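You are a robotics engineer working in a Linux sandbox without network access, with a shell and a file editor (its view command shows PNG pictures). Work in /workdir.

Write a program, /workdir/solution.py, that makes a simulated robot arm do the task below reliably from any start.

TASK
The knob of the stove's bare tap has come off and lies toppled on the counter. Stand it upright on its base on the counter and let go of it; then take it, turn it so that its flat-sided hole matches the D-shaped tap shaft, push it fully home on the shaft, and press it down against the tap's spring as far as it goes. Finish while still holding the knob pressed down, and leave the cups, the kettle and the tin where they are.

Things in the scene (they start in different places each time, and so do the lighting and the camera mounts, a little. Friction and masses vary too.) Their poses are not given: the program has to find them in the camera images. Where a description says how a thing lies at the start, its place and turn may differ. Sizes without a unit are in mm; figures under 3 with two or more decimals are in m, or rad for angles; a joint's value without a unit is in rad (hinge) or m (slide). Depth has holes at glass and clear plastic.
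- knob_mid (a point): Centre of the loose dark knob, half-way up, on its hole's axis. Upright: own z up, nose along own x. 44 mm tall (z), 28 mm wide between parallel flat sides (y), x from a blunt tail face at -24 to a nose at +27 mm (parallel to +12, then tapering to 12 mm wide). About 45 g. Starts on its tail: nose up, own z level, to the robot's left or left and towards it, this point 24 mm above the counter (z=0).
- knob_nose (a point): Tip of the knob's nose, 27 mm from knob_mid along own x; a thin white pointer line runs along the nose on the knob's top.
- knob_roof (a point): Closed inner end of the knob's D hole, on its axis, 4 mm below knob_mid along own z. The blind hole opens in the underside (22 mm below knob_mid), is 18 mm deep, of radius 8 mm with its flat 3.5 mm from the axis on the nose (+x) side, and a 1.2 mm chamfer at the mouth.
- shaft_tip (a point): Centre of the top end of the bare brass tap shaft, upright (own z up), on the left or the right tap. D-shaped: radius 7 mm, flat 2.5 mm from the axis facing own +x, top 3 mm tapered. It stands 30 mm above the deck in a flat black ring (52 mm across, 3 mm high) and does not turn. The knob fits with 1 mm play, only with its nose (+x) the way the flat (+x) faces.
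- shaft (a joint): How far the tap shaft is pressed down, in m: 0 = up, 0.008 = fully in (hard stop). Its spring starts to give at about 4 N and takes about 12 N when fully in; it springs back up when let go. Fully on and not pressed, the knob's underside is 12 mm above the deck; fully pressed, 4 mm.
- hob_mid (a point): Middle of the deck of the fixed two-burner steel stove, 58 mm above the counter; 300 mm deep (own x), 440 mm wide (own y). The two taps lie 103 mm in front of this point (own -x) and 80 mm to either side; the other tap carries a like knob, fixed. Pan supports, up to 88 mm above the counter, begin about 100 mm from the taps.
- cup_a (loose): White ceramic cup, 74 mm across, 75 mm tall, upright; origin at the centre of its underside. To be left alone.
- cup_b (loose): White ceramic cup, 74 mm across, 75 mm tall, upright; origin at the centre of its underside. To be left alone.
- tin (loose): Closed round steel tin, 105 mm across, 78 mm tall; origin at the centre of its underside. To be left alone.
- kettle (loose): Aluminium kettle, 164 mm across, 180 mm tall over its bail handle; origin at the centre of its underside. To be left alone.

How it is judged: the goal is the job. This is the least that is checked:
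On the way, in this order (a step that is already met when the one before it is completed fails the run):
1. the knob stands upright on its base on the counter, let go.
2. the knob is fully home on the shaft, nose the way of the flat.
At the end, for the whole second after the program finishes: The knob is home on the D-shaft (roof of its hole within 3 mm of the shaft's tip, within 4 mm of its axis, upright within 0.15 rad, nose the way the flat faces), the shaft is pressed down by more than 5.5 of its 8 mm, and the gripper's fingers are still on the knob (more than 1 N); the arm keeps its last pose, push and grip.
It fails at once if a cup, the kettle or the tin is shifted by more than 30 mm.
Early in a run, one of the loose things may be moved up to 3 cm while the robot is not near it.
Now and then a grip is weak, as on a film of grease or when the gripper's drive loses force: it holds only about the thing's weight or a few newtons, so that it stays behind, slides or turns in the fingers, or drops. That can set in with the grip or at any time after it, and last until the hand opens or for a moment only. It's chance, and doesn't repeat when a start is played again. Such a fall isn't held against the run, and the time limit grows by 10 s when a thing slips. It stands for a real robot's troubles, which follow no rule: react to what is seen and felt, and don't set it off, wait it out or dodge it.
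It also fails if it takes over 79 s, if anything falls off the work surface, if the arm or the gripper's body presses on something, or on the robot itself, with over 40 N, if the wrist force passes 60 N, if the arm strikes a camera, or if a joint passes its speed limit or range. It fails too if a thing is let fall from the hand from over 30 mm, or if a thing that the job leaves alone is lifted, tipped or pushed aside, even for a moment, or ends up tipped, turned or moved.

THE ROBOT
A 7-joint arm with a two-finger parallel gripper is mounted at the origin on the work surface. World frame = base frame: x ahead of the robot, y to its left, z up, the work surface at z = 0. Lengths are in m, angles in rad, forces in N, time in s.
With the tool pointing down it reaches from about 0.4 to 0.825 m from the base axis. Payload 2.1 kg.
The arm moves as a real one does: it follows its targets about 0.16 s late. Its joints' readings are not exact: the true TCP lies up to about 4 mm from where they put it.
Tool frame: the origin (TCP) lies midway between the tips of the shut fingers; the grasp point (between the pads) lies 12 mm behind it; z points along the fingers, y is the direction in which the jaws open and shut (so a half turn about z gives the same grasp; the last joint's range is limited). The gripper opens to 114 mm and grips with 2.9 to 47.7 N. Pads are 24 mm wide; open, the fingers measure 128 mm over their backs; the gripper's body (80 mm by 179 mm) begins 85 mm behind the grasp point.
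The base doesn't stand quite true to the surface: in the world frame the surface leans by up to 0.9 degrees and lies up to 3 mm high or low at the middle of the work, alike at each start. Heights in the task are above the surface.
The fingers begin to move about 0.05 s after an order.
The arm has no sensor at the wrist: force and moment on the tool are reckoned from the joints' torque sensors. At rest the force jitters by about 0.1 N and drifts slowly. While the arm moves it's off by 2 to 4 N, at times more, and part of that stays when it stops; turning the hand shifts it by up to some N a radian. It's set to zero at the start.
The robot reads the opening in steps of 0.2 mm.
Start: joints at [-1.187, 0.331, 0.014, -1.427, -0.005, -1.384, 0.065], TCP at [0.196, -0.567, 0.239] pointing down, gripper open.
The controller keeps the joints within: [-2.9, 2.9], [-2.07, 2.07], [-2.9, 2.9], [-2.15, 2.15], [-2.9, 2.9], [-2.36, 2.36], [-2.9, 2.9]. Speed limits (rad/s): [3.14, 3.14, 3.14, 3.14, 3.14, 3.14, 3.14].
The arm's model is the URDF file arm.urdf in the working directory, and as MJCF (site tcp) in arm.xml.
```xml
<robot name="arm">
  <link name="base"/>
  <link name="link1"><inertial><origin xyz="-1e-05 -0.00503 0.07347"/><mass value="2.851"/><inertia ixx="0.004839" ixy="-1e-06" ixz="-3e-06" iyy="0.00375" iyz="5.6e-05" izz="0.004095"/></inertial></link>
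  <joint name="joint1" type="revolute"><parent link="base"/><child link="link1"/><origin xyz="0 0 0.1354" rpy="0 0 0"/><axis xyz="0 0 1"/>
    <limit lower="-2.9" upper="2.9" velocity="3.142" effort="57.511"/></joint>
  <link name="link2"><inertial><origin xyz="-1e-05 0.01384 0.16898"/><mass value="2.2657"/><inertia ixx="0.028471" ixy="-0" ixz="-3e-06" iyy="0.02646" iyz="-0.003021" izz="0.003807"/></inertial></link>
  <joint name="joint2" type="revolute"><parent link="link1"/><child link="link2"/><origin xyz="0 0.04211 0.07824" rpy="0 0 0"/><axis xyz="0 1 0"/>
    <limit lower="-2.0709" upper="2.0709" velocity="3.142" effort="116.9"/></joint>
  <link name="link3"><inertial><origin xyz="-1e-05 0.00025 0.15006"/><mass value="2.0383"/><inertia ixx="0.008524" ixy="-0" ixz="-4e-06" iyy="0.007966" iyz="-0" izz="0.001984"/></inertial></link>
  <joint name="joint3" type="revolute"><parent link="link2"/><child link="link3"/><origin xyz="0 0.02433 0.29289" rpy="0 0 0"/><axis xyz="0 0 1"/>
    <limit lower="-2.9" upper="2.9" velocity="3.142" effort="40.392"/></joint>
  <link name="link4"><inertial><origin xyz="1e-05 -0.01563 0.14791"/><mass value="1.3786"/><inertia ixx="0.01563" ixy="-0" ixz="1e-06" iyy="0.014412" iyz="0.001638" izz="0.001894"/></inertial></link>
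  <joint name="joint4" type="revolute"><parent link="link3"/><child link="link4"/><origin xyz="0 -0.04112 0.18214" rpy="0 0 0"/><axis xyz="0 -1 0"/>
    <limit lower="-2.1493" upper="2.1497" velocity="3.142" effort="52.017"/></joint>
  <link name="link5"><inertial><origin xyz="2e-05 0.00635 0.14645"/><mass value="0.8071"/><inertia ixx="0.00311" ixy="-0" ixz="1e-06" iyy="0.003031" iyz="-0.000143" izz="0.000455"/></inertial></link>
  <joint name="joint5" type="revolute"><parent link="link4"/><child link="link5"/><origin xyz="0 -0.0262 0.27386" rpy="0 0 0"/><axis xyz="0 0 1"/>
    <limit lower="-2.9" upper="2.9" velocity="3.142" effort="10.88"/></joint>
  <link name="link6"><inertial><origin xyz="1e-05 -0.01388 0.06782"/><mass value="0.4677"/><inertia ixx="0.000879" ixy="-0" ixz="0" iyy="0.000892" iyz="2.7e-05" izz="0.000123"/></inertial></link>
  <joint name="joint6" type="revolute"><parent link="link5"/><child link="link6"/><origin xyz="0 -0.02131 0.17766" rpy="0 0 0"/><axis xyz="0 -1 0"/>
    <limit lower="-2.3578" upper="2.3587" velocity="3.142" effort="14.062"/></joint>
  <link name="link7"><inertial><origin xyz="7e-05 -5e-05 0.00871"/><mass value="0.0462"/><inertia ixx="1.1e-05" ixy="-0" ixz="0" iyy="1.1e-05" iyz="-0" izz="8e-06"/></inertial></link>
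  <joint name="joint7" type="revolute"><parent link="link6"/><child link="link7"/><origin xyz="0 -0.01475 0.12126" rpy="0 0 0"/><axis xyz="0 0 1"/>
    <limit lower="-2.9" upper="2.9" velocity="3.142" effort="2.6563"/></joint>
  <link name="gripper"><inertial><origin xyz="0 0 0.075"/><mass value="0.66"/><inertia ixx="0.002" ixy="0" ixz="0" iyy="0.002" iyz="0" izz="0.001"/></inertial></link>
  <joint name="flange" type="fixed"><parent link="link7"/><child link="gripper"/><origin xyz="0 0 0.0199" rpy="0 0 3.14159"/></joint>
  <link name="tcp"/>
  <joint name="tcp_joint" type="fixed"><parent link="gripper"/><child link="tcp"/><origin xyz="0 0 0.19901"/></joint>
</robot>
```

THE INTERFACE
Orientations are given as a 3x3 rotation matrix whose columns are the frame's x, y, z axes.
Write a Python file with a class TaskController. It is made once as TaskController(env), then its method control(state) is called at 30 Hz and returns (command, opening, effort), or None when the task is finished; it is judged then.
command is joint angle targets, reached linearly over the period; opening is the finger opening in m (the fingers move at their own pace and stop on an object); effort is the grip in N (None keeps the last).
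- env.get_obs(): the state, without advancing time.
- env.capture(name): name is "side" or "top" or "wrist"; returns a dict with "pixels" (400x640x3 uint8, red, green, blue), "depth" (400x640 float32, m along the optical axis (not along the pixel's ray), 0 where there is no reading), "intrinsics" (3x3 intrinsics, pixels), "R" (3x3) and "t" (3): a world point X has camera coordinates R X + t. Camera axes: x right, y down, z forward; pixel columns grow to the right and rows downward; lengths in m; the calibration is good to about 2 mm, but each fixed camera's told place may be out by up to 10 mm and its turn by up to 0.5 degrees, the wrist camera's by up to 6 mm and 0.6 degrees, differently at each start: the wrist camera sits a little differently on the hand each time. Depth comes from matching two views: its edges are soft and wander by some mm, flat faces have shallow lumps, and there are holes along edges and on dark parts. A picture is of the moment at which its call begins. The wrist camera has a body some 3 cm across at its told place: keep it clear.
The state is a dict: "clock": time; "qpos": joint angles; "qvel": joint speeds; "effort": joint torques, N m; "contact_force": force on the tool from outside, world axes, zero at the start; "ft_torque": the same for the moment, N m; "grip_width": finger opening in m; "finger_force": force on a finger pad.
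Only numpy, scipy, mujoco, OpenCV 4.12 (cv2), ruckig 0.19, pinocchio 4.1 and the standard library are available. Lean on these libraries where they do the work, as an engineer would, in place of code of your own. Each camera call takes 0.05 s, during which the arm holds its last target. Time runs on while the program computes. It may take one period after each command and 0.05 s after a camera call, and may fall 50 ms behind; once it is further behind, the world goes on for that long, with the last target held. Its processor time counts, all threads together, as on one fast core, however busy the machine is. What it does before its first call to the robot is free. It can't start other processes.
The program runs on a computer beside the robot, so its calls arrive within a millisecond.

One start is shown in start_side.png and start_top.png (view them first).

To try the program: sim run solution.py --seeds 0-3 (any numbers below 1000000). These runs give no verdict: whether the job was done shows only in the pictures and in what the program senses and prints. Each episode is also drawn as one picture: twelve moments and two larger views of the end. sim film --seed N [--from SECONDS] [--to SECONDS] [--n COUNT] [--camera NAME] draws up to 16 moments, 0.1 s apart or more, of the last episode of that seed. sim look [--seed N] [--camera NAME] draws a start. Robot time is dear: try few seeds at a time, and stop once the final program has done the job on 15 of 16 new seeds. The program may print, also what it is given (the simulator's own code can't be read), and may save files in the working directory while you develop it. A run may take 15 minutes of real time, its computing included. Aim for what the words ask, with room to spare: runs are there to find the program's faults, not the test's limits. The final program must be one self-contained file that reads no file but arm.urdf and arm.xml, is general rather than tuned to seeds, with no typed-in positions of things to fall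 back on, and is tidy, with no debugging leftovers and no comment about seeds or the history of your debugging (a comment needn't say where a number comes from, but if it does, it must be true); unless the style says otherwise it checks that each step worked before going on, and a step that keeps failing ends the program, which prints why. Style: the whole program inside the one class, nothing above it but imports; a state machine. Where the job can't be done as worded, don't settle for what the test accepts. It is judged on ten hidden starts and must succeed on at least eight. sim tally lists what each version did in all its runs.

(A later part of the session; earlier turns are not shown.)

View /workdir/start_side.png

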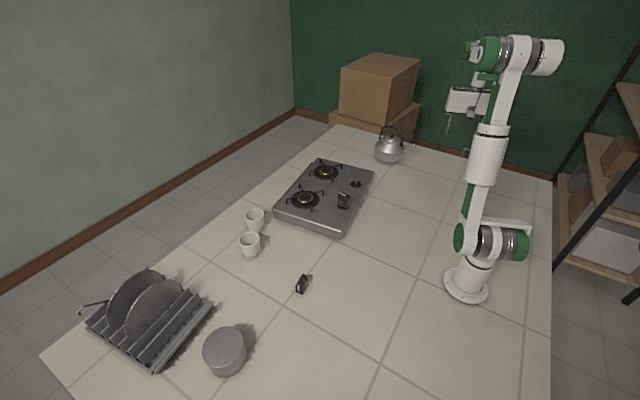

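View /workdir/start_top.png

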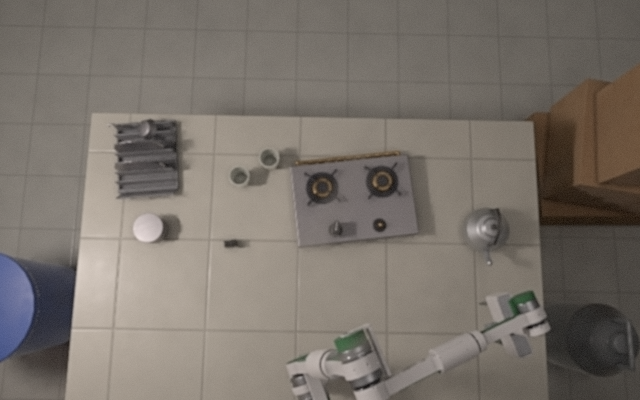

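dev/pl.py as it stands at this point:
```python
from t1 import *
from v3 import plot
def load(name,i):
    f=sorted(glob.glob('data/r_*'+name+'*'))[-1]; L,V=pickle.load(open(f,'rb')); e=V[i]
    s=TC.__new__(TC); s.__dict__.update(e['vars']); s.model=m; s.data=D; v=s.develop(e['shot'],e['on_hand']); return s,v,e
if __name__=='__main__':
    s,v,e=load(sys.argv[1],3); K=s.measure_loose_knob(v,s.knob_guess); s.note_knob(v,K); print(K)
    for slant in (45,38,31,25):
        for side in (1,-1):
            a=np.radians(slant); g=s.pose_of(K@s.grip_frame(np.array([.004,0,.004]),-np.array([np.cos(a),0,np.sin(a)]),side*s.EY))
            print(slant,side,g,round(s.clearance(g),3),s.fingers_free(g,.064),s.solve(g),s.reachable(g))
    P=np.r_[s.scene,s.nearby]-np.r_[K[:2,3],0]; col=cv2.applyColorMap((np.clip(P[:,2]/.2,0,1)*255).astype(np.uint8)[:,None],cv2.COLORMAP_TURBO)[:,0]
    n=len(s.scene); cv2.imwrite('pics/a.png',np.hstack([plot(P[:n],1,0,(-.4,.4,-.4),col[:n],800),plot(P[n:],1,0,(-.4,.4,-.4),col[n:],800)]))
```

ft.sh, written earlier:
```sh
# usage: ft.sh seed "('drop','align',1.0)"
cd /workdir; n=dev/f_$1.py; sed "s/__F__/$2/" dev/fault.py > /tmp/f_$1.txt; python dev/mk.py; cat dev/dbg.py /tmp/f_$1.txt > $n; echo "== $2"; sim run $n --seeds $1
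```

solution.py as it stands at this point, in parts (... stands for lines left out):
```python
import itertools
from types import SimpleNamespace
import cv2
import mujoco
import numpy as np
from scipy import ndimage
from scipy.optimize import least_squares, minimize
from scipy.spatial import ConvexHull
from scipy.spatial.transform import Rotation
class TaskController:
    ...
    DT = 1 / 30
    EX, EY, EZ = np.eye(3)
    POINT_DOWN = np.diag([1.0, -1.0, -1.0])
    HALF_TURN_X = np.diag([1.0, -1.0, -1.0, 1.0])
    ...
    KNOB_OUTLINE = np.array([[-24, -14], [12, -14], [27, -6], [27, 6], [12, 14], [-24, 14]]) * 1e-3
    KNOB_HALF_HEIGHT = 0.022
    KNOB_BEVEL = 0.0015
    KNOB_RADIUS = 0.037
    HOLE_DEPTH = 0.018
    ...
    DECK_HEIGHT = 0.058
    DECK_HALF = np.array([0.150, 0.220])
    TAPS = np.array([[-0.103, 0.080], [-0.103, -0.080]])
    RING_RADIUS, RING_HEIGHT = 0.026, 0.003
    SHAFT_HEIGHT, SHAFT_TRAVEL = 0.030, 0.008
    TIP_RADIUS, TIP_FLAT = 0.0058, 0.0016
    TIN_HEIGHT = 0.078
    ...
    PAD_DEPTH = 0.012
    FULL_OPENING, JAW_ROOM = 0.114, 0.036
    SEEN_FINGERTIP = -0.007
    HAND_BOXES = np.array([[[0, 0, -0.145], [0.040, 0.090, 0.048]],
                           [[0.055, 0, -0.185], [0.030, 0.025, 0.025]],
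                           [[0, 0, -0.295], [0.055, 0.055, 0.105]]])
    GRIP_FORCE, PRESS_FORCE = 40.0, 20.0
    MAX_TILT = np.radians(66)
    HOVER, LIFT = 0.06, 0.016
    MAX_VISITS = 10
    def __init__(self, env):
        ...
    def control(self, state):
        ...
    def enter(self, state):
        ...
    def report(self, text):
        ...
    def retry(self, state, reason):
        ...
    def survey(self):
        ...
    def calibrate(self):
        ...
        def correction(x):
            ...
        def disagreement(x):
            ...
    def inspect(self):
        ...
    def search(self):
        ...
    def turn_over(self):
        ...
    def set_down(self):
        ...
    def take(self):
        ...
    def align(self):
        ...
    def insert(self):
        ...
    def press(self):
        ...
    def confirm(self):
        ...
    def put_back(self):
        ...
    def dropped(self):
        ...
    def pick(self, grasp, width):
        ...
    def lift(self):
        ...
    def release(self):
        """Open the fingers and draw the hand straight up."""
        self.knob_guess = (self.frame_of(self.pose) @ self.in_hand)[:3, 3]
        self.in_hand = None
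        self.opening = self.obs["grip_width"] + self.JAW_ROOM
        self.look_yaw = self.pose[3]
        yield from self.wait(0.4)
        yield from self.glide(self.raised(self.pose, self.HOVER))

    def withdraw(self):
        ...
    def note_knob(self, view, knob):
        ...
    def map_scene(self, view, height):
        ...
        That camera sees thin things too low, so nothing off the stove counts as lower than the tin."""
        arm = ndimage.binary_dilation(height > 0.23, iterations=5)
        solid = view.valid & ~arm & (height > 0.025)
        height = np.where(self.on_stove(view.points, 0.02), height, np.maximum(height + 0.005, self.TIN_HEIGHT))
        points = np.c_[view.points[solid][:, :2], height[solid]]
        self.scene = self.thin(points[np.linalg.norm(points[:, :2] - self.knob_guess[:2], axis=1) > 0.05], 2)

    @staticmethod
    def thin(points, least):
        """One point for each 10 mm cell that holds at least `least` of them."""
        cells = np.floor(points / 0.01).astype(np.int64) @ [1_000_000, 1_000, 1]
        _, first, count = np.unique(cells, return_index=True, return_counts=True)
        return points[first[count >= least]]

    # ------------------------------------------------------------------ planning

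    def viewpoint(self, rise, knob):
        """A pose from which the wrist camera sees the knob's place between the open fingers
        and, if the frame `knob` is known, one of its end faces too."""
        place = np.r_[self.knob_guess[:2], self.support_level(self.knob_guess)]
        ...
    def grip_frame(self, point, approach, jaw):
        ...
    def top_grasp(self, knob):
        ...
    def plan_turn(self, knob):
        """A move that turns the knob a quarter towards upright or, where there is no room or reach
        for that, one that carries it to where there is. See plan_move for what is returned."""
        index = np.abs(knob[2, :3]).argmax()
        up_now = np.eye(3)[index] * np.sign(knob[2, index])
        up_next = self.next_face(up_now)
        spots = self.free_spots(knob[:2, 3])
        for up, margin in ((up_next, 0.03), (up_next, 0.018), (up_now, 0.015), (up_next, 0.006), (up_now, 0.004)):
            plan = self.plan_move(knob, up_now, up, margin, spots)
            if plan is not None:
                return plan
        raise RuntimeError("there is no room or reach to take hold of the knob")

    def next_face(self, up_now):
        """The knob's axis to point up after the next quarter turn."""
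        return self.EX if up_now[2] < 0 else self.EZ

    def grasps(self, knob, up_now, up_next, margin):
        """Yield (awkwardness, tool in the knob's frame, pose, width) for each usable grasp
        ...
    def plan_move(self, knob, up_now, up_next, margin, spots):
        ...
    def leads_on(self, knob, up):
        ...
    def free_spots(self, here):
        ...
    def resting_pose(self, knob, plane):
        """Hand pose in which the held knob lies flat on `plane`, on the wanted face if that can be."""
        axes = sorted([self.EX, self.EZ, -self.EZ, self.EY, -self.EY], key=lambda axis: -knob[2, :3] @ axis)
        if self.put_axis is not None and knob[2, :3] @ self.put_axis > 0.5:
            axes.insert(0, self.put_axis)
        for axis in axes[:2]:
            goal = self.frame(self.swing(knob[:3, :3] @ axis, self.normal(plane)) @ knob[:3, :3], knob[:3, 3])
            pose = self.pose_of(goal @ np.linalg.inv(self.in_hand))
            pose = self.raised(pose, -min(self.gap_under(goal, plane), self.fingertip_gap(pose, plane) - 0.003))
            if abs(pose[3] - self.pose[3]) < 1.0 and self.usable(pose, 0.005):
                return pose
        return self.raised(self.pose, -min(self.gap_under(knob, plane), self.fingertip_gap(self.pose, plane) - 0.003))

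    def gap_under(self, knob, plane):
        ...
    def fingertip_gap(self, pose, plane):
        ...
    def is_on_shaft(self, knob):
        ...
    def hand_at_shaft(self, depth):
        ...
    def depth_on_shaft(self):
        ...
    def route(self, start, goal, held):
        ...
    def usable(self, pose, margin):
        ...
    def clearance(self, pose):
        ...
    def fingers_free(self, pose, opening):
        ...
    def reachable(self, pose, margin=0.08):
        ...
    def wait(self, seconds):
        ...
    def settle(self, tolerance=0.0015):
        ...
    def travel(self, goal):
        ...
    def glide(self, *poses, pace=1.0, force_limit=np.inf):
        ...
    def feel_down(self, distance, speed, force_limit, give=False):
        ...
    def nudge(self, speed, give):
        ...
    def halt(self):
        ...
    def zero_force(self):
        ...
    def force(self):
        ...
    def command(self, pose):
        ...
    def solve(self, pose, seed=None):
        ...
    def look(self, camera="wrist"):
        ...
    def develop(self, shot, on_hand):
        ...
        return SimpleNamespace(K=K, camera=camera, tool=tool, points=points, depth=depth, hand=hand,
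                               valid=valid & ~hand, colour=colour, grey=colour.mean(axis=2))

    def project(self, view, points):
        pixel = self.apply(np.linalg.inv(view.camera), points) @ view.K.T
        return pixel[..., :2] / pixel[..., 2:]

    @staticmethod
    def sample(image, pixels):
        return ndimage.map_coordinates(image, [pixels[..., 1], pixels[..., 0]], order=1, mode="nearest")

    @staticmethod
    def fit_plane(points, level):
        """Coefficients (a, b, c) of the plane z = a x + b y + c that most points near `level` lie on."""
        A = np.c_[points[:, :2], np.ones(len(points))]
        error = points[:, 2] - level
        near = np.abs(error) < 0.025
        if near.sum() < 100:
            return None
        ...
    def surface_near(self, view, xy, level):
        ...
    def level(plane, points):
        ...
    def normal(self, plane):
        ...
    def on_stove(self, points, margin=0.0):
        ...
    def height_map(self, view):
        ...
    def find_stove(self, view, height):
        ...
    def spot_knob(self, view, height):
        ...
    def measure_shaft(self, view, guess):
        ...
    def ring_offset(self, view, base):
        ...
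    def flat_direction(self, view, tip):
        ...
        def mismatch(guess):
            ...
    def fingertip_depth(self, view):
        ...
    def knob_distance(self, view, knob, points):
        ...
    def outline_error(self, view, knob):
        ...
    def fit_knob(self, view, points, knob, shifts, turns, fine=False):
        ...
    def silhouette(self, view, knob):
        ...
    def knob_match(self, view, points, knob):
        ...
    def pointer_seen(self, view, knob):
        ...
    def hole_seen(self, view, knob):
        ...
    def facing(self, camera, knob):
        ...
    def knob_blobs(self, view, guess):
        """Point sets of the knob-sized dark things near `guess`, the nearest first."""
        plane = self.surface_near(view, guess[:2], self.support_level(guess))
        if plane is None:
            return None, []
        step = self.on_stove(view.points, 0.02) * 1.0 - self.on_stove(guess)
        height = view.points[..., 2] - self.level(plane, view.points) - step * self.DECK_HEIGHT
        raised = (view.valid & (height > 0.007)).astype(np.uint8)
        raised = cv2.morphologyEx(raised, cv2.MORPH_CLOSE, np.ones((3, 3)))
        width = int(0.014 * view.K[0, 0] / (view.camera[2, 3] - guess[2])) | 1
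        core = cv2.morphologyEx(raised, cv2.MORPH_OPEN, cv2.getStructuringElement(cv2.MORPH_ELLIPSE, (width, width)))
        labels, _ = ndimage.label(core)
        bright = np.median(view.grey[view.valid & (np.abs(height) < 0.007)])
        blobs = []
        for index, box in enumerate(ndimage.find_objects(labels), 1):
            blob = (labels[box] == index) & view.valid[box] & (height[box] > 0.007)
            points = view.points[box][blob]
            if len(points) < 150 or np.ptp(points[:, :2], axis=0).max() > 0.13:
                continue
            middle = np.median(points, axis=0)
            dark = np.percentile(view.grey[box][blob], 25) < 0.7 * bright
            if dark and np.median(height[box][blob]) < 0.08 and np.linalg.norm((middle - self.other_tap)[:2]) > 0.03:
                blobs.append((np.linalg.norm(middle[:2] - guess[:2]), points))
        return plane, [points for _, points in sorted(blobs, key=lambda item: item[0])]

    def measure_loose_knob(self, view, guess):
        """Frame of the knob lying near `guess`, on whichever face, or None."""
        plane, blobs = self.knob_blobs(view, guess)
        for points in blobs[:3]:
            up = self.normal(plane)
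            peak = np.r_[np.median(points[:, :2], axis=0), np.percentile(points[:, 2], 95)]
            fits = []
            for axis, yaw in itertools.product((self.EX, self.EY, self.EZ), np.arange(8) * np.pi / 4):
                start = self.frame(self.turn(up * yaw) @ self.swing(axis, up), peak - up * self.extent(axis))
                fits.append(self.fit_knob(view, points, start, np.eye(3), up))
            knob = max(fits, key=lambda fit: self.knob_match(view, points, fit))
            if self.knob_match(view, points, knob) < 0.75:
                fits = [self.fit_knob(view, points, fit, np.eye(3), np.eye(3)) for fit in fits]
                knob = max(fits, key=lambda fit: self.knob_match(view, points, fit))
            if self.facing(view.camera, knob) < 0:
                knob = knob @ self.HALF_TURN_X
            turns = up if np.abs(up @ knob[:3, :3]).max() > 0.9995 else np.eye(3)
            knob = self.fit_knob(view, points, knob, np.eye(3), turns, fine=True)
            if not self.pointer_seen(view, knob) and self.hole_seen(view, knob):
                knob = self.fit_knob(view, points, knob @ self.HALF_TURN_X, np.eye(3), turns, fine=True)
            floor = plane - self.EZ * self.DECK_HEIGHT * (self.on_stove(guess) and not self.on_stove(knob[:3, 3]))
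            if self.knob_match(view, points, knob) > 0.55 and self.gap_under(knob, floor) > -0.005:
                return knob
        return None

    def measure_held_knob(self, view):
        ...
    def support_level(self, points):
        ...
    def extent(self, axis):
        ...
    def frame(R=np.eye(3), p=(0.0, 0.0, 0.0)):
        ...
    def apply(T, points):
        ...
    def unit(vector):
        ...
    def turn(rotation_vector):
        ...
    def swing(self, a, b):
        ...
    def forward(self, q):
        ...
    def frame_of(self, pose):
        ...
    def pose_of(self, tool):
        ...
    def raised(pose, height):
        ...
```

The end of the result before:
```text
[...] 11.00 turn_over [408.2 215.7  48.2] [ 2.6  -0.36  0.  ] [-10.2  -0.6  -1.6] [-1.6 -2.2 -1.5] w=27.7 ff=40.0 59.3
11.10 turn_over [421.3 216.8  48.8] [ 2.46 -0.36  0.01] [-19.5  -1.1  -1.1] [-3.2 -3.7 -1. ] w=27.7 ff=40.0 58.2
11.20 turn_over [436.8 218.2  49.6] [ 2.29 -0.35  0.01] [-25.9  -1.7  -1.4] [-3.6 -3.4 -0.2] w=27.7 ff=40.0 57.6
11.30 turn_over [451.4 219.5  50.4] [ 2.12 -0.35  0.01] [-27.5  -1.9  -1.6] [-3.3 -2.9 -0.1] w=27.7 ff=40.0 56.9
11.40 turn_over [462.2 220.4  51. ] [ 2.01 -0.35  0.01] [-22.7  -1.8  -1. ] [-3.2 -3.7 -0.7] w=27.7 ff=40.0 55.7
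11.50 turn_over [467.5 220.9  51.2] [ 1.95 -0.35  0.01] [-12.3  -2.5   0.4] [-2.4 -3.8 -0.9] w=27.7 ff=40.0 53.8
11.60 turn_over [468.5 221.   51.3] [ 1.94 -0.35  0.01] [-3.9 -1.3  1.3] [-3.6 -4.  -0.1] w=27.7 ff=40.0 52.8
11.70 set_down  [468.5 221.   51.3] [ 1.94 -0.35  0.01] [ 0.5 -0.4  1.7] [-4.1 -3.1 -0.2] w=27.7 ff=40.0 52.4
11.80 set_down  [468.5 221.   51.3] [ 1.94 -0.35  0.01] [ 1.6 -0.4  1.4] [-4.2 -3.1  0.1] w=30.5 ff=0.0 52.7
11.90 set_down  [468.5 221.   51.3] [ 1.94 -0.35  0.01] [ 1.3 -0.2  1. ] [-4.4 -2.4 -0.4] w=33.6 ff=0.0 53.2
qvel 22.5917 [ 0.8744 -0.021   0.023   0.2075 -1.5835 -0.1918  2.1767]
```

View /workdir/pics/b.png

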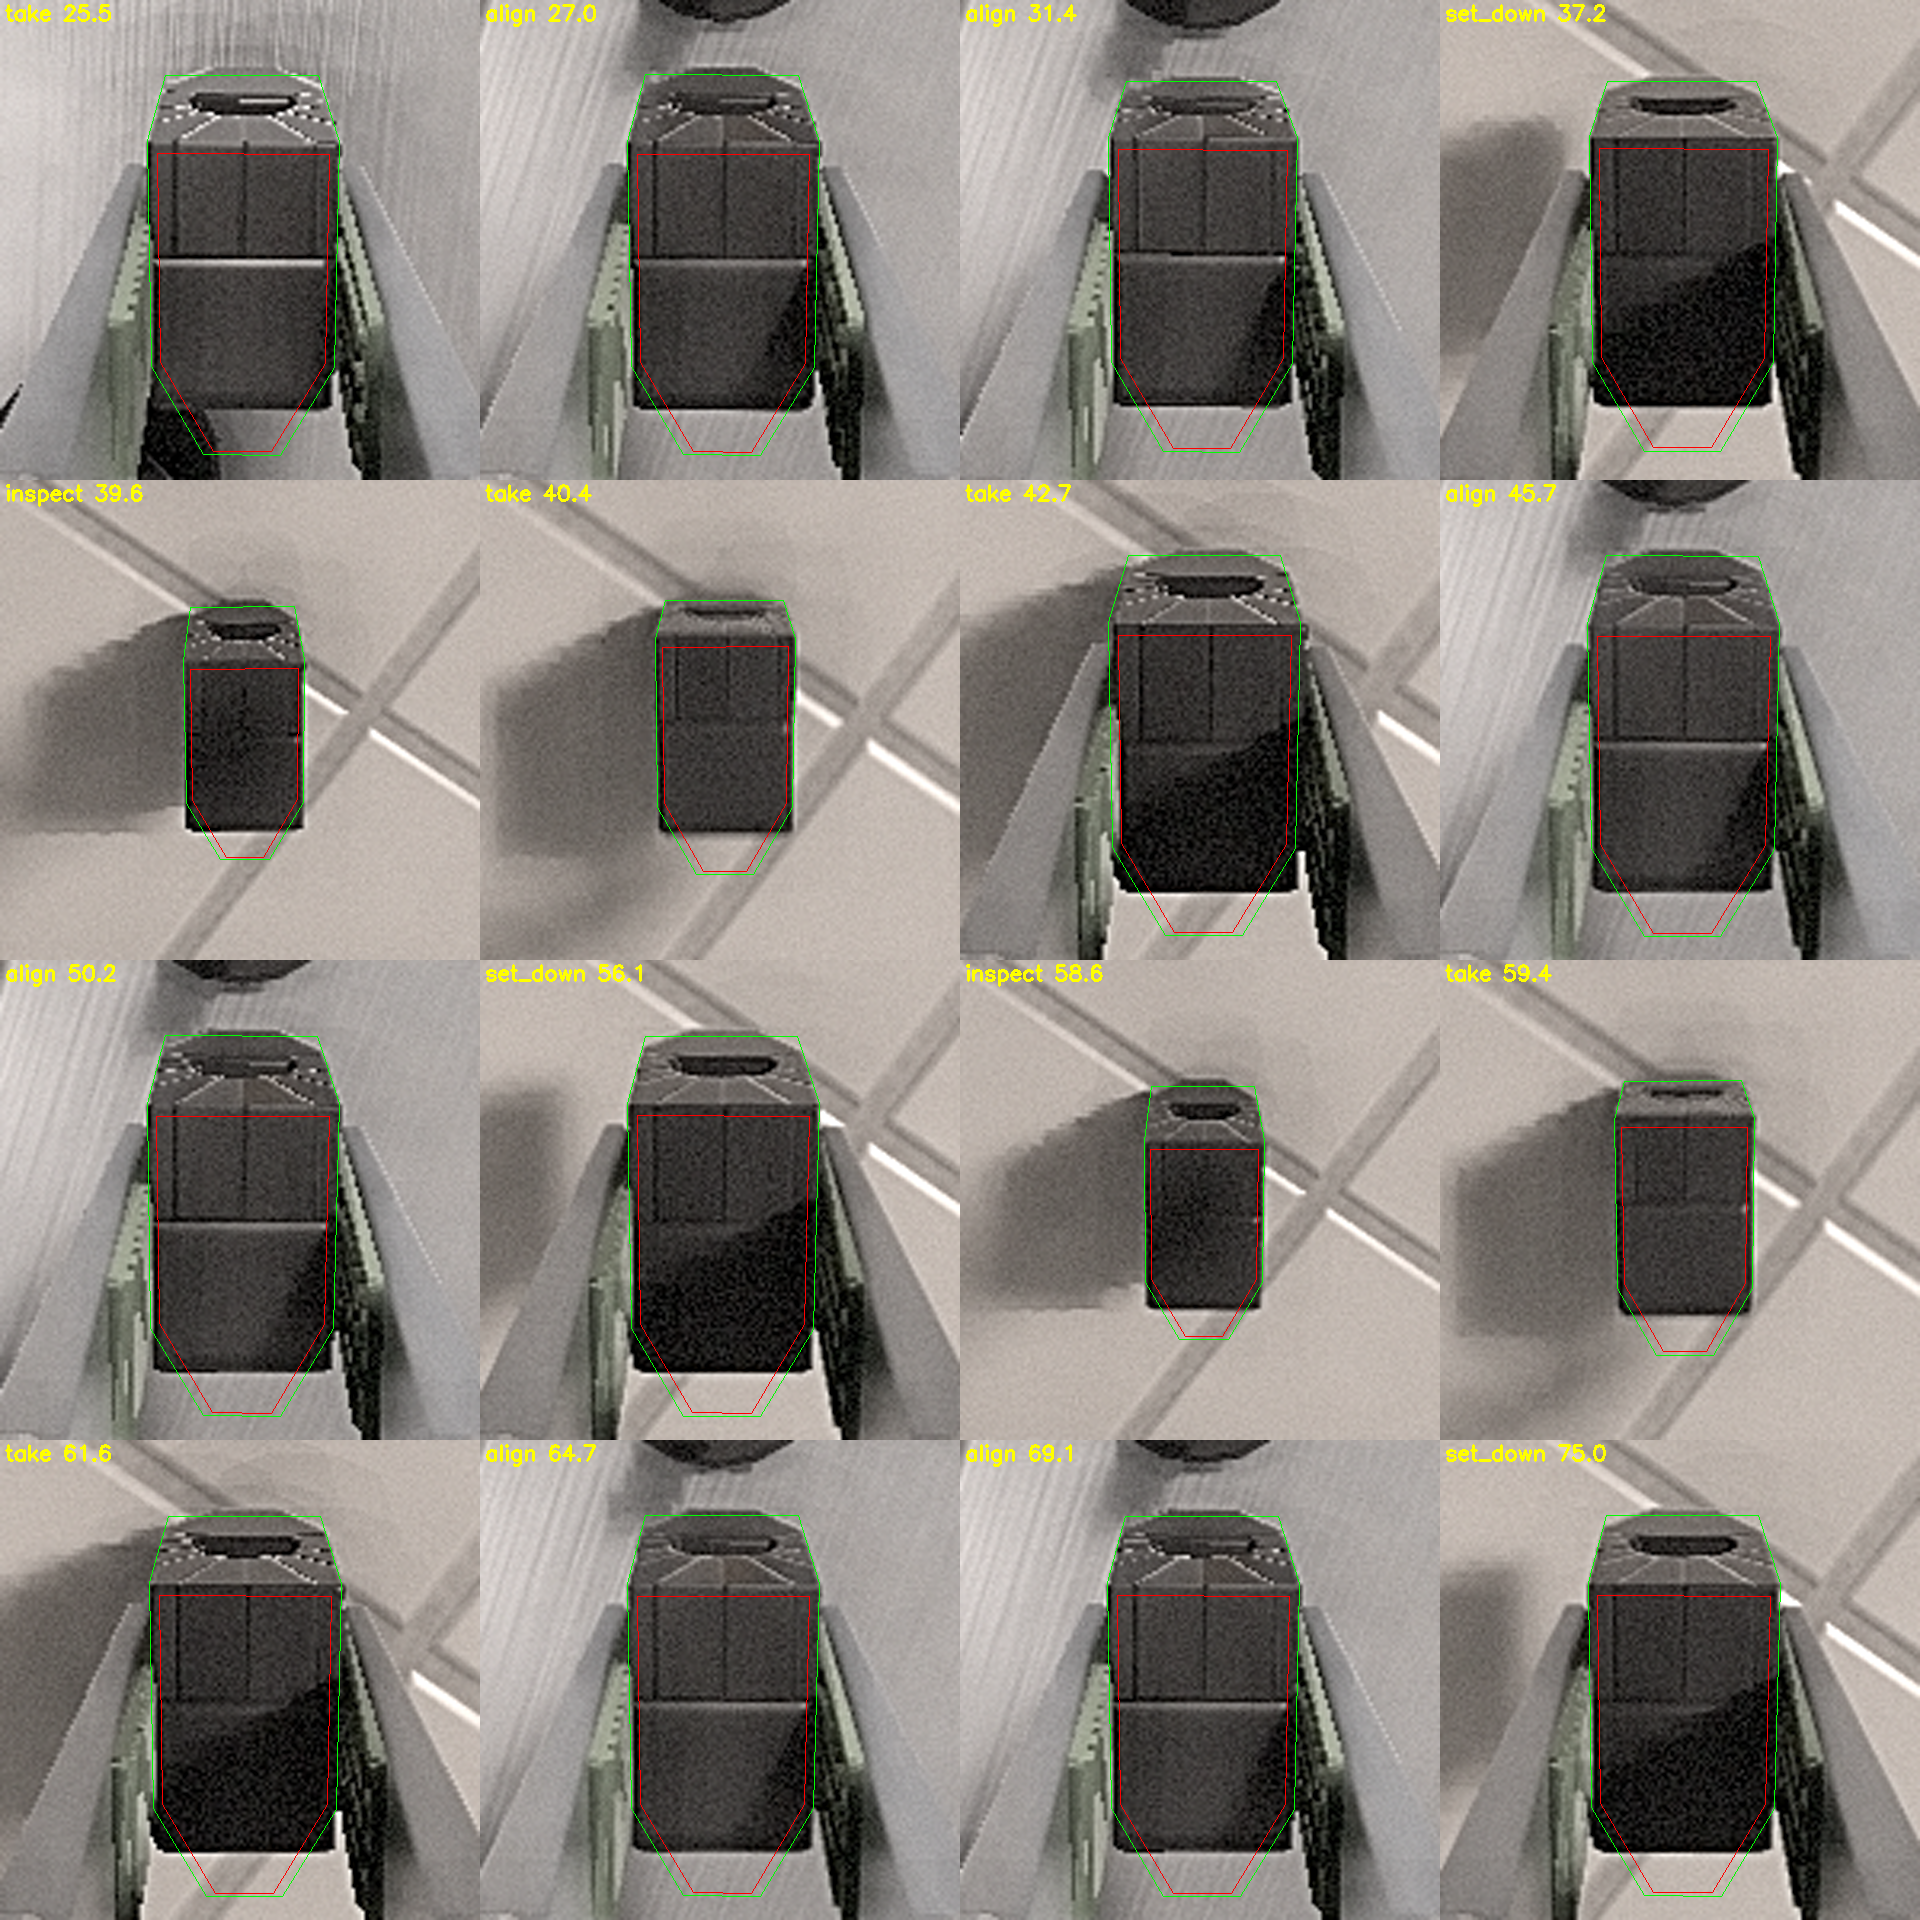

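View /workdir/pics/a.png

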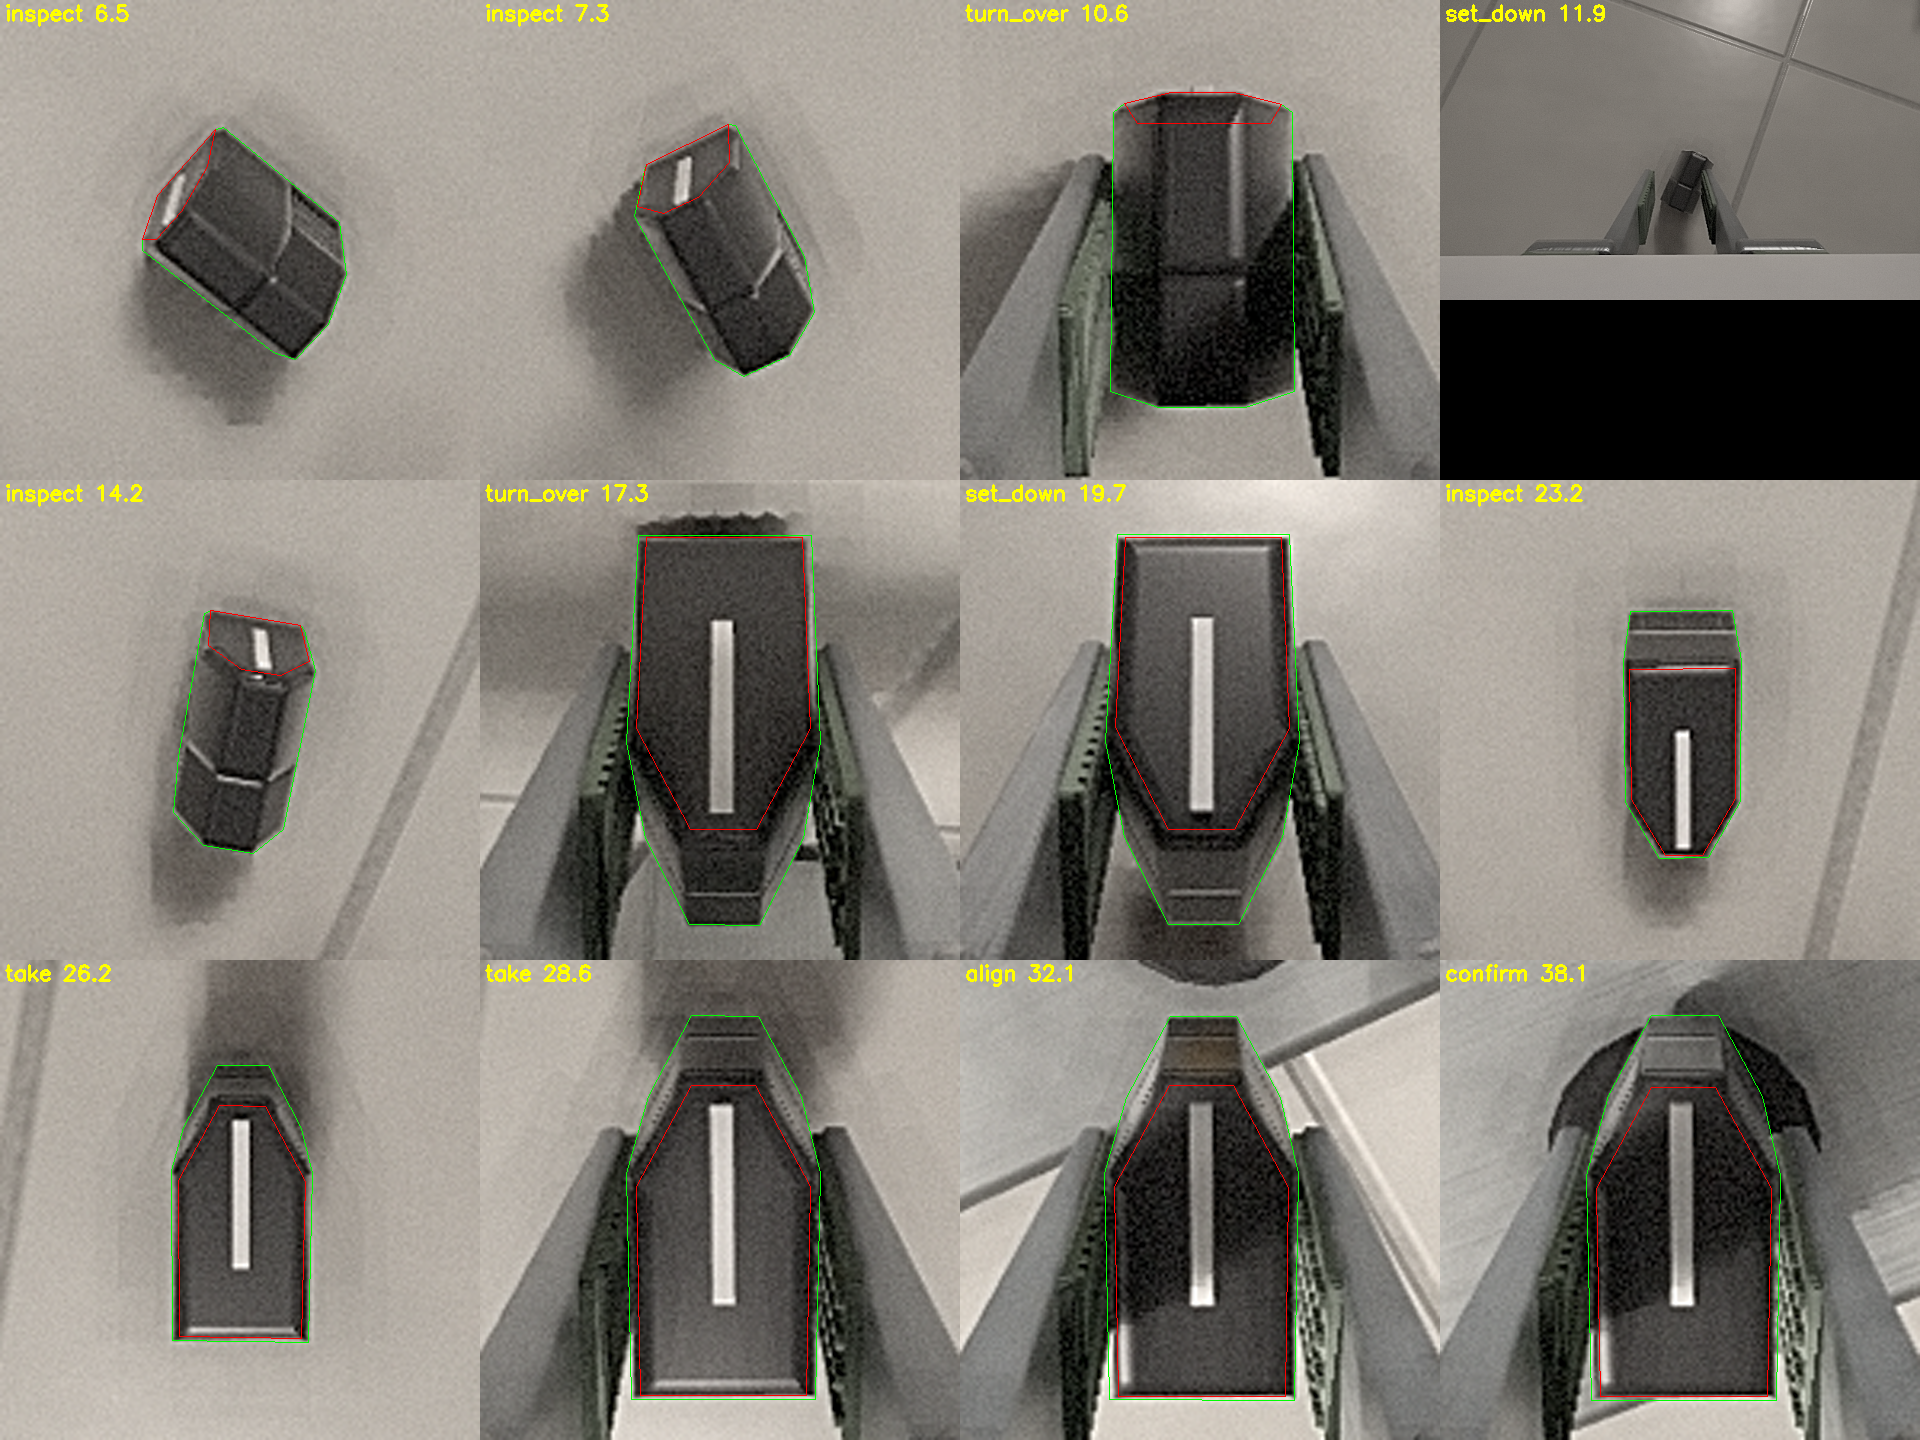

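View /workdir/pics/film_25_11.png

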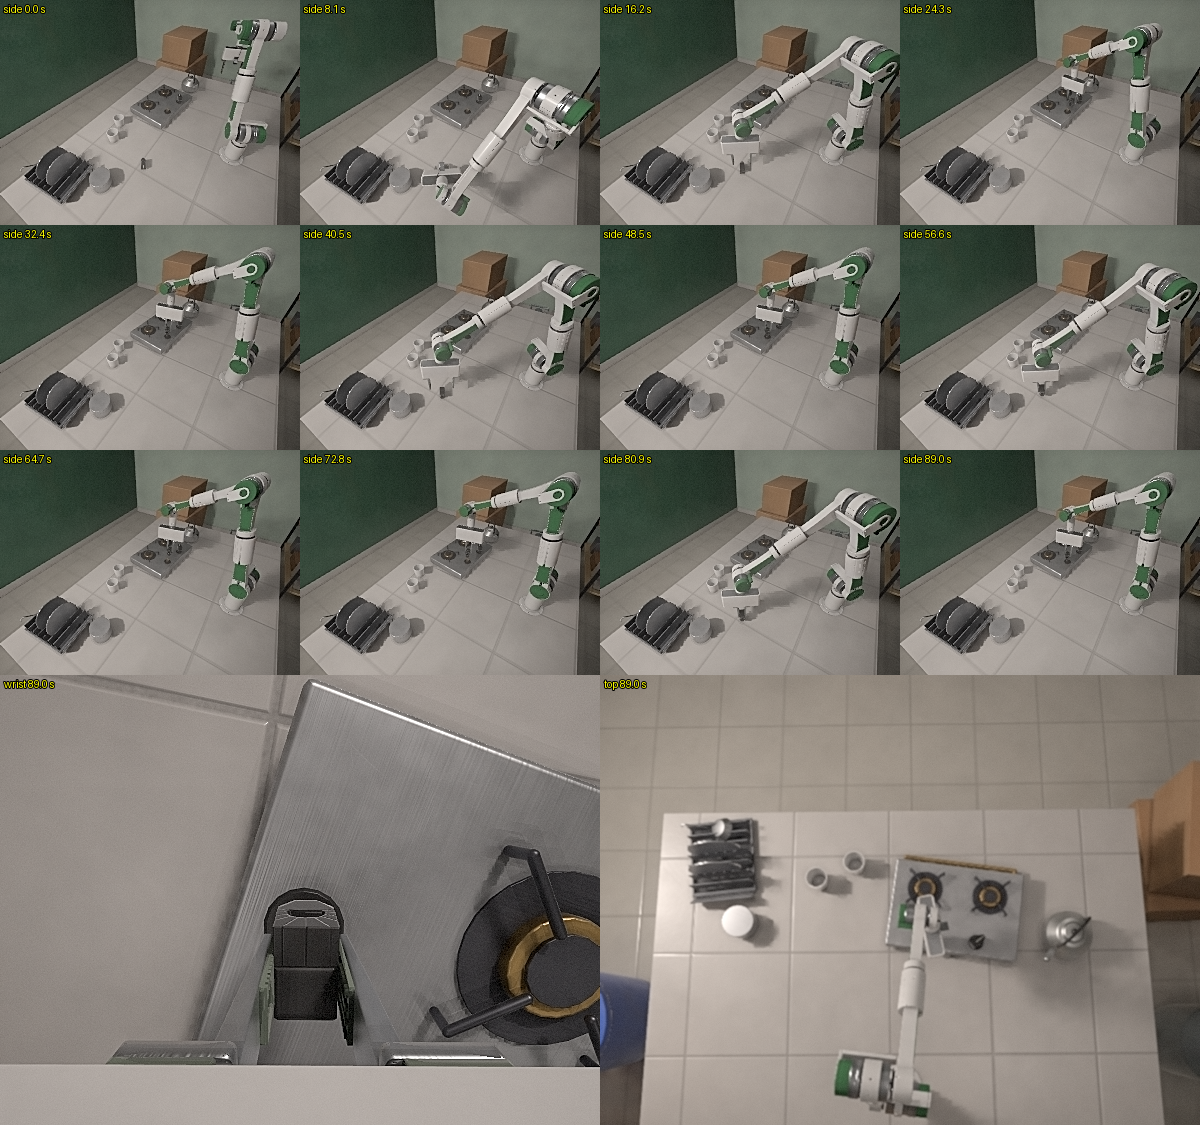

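```bash
cd /workdir; python - <<'E'
s=open('solution.py').read()
def rep(a,b):
    global s
    assert a in s,a
    s=s.replace(a,b)
rep("itertools.product((self.EX, self.EY, self.EZ), np.arange(8)","itertools.product((self.EX, -self.EX, self.EY, self.EZ), np.arange(8)")
rep("""        axes = sorted([self.EX, self.EZ, -self.EZ, self.EY, -self.EY], key=lambda axis: -knob[2, :3] @ axis)
""","""        axes = [self.axis_up(knob)]
""")
rep("for axis in axes[:2]:","for axis in axes:")
rep("""        index = np.abs(knob[2, :3]).argmax()
        up_now = np.eye(3)[index] * np.sign(knob[2, index])
""","""        up_now = self.axis_up(knob)
""")
rep("    def next_face(",'''    @staticmethod
    def axis_up(knob):
        """The knob's own axis that points most nearly up."""
        index = np.abs(knob[2, :3]).argmax()
        return np.eye(3)[index] * np.sign(knob[2, index])

    def next_face(''')
rep("self.on_stove(view.points, 0.02) * 1.0","self.on_stove(view.points, 0.012) * 1.0")
rep('''        self.knob_guess = (self.frame_of(self.pose) @ self.in_hand)[:3, 3]
        self.in_hand = None
        self.opening = self.obs["grip_width"] + self.JAW_ROOM
        self.look_yaw = self.pose[3]
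''','''        knob = self.frame_of(self.pose) @ self.in_hand
        next_grasp = self.top_grasp(knob) if knob[2, 2] > 0.99 else None
        self.look_yaw = (self.pose if next_grasp is None else next_grasp)[3]
        self.knob_guess, self.in_hand = knob[:3, 3], None
        self.opening = min(self.obs["grip_width"] + self.JAW_ROOM, self.FULL_OPENING)
''')
open('solution.py','w').write(s)
E
cat > dev/d4.py <<'E'
from pl import *
for f in sorted(glob.glob('data/r_*')):
    L,V=pickle.load(open(f,'rb'))
    for i,e in enumerate(V):
        if 'loose' not in e: continue
        s=TC.__new__(TC); s.__dict__.update(e['vars']); s.model=m; s.data=D; v=s.develop(e['shot'],True); K=s.measure_loose_knob(v,s.knob_guess); K0=e['loose']
        if (K is None)!=(K0 is None) or (K is not None and np.abs(K-K0).max()>.03): print('diff',f,i,None if K is None else (K[2,:3],s.facing(v.camera,K)),None if K0 is None else K0[2,:3])
E
(cd dev; OMP_NUM_THREADS=1 python d4.py)
cat >> dev/fault.py <<'E'
    def measure_loose_knob(s,v,g):
        if s.AT==1.3 and s.over and 'search' not in s.visits: return None
        return super().measure_loose_knob(v,g)
E
bash dev/ft.sh 11 "('drop','align',2.0)"; bash dev/ft.sh 12 "('drop','align',1.3)"; bash dev/ft.sh 13 "('drop','insert',0.0)";  bash dev/ft.sh 14 "('weak','align',0.5)"
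```

```text
diff data/r_18042_8737.pk 12 None [-0.0052 -0.0094  0.9999]
diff data/r_18152_2012.pk 14 (array([ 0.0053, -0.9999,  0.0097]), np.float64(0.11665621070993527)) [ 0.0053  0.9999 -0.0097]
diff data/r_18152_2012.pk 15 (array([ 0.0052, -0.9999,  0.0096]), np.float64(0.11353203880432947)) [ 0.0052  0.9999 -0.0096]
diff data/r_18666_7645.pk 10 (array([-1.    , -0.0076, -0.0035]), np.float64(-0.3812229103632346)) [-0.0035 -0.0076  1.    ]
diff data/r_18666_7645.pk 11 (array([-1.    , -0.0077, -0.0041]), np.float64(-0.27545939280981546)) [-0.0041 -0.0078  1.    ]
diff data/r_18666_7645.pk 16 (array([-1.    , -0.0079, -0.0037]), np.float64(-0.3846481102332452)) [-0.0037 -0.0079  1.    ]
diff data/r_18666_7645.pk 17 (array([-1.    , -0.0077, -0.0044]), np.float64(-0.2748139679415002)) [-0.0044 -0.0078  1.    ]
== ('drop','align',2.0)
seed 11: ran (57.93 s, 0.89 s of it while the program computed)
  peaks (forces smoothed over 0.04 s; joint_speed as a share of its limit): {'wrist_N': 21.77, 'joint_speed': 0.65}
  printed:
     20.8 s  dropped: the knob has left the hand
     34.8 s  take: the knob is not firmly held
     49.4 s  confirm: knob 5.2 mm above the deck, pushed with 12.4 N
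     50.6 s  confirm: the knob is on the shaft but not held down, gripping anew
     56.6 s  confirm: knob 3.5 mm above the deck, pushed with 20.2 N
    r_18851_7645 survey@0.0 calibrate@0.0 inspect@4.7 turn_over@6.2 [held d=[-0.7 -0.2 -0.8] a=0.004] set_down@11.6 [held d=[-0.4  0.  -0. ] a=0.005] inspect@13.9 take@15.1 [held d=[-0.7 -0.3  0.1] a=0.005] align@18.3 dropped@20.8 inspect@21.6 turn_over@22.2 [held d=[0.2 1.2 0.6] a=0.013] set_down@28.2 [held d=[ 0.8 -0.1  0.2] a=0.013] inspect@30.4 take@31.6 [held d=[-1.8  0.4 14.5] a=0.001] set_down@34.8 [held d=[-0.2 -0.2  0.7] a=0.001] inspect@36.2 take@36.8 [held d=[-0.4  0.1  0.1] a=0.002] align@40.0 [shaft d=[ 0.4 -0.3  0.1] yaw=-1.408/-1.388] [held d=[ 0.1 -0.2 -0.1] a=0.002] insert@45.4 press@46.9 confirm@49.1 [held d=[ 0.6  1.  -6.2] a=0.005] inspect@50.6 take@51.4 press@54.2 confirm@56.4 [held d=[-0.  -1.  -0.1] a=0.011] done@56.6
seed 11 drawn, picture: /workdir/pics/film_26_11.png
1 run
== ('drop','align',1.3)
seed 12: ran (64.2 s, 0.6 s of it while the program computed)
  peaks (forces smoothed over 0.04 s; joint_speed as a share of its limit): {'wrist_N': 21.34, 'joint_speed': 0.87}
  printed:
     20.7 s  dropped: the knob has left the hand
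     23.8 s  inspect: the knob is not where it was expected
     54.7 s  confirm: knob 5.2 mm above the deck, pushed with 11.8 N
     55.9 s  confirm: the knob is on the shaft but not held down, gripping anew
     62.8 s  confirm: knob 3.9 mm above the deck, pushed with 19.3 N
    r_18944_8114 survey@0.0 calibrate@0.0 inspect@4.4 turn_over@6.8 [held d=[-0.4 -0.1 -1.3] a=0.002] set_down@12.0 [held d=[-0.2  0.   0.1] a=0.005] inspect@14.4 take@15.7 [held d=[0.1 0.  0. ] a=0.007] align@18.9 dropped@20.7 inspect@21.5 search@23.8 inspect@26.3 turn_over@30.5 [held d=[-1.  -1.5 -0.3] a=0.003] set_down@38.4 [held d=[-0.5 -0.2 -0.1] a=0.015] inspect@40.5 take@43.1 [held d=[-0.3  0.1 -0. ] a=0.005] align@46.2 [shaft d=[-0.3  0.3 -0. ] yaw=-1.364/-1.352] [held d=[ 0.2  0.1 -0. ] a=0.002] insert@50.7 press@52.2 confirm@54.4 [held d=[ 0.5  0.4 -6.1] a=0.002] inspect@55.9 take@56.7 press@60.5 confirm@62.6 [held d=[ 0.4  0.6 -0.2] a=0.001] done@62.8
seed 12 drawn, picture: /workdir/pics/film_27_12.png
1 run
== ('drop','insert',0.0)
seed 13: ran (59.53 s, 0.45 s of it while the program computed)
  peaks (forces smoothed over 0.04 s; joint_speed as a share of its limit): {'wrist_N': 19.47, 'joint_speed': 0.76}
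  printed:
     16.6 s  turn_over: the knob is not firmly held
     39.3 s  insert: the knob did not go onto the shaft
     40.2 s  align: the knob has slipped in the fingers
     58.2 s  confirm: knob 3.6 mm above the deck, pushed with 20.3 N
    r_19032_3111 survey@0.0 calibrate@0.0 inspect@4.5 turn_over@6.6 [held d=[ 0.3 -0.2  0.1] a=0.011] set_down@10.5 [held d=[ 0.   0.2 -0.1] a=0.002] inspect@12.7 turn_over@13.3 [held d=[-0.9 -0.1 -0.5] a=0.001] set_down@16.6 [held d=[-0.   0.1  0. ] a=0.000] inspect@18.7 turn_over@20.1 [held d=[-0.5 -0.1 -0.8] a=0.003] set_down@26.1 [held d=[-0.4  0.2  0.1] a=0.002] inspect@28.5 take@29.6 [held d=[-0.2  0.1  0.1] a=0.004] align@32.7 [shaft d=[ 0.2 -0.3  0.1] yaw=-1.472/-1.473] [held d=[-0.  -0.2 -0. ] a=0.000] insert@37.6 align@39.3 [shaft d=[-0.1 -0.  -0.1] yaw=-1.448/-1.472] [held d=[ 6.7 -0.1 16.4] a=0.196] put_back@40.2 set_down@42.9 [held d=[-0.   0.2 -0.1] a=0.003] inspect@45.5 take@46.2 [held d=[-0.1  0.2  0.1] a=0.001] align@49.1 [shaft d=[-0. -0. -0.] yaw=-1.460/-1.472] [held d=[ 0.  -0.1 -0. ] a=0.003] insert@54.0 press@55.5 confirm@58.0 [held d=[ 0.3 -0.6 -0.1] a=0.009] done@58.2
seed 13 drawn, picture: /workdir/pics/film_28_13.png
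1 run
== ('weak','align',0.5)
seed 14: ran (36.39 s, 0.29 s of it while the program computed)
  peaks (forces smoothed over 0.04 s; joint_speed as a share of its limit): {'wrist_N': 20.65, 'joint_speed': 0.83}
  printed:
     28.4 s  confirm: knob 8.5 mm above the deck, pushed with 7.8 N
     29.5 s  confirm: the knob is on the shaft but not held down, gripping anew
     35.1 s  confirm: knob 3.8 mm above the deck, pushed with 20.5 N
    r_19085_1009 survey@0.0 calibrate@0.0 inspect@4.7 turn_over@6.3 [held d=[-0.5  0.  -0.7] a=0.007] set_down@11.5 [held d=[-0.5  0.  -0.1] a=0.001] inspect@13.8 take@17.5 [held d=[-0.3  0.6  0. ] a=0.002] align@20.6 [shaft d=[-0.4  0.  -0.1] yaw=-0.530/-0.524] [held d=[-0.  -0.1 -0. ] a=0.003] insert@24.6 press@26.1 confirm@28.2 [held d=[-0.3  0.2 -9.9] a=0.009] inspect@29.5 take@30.1 press@32.8 confirm@34.8 [held d=[-0.2  0.4 -0.1] a=0.004] done@35.1
seed 14 drawn, picture: /workdir/pics/film_29_14.png
1 run
```

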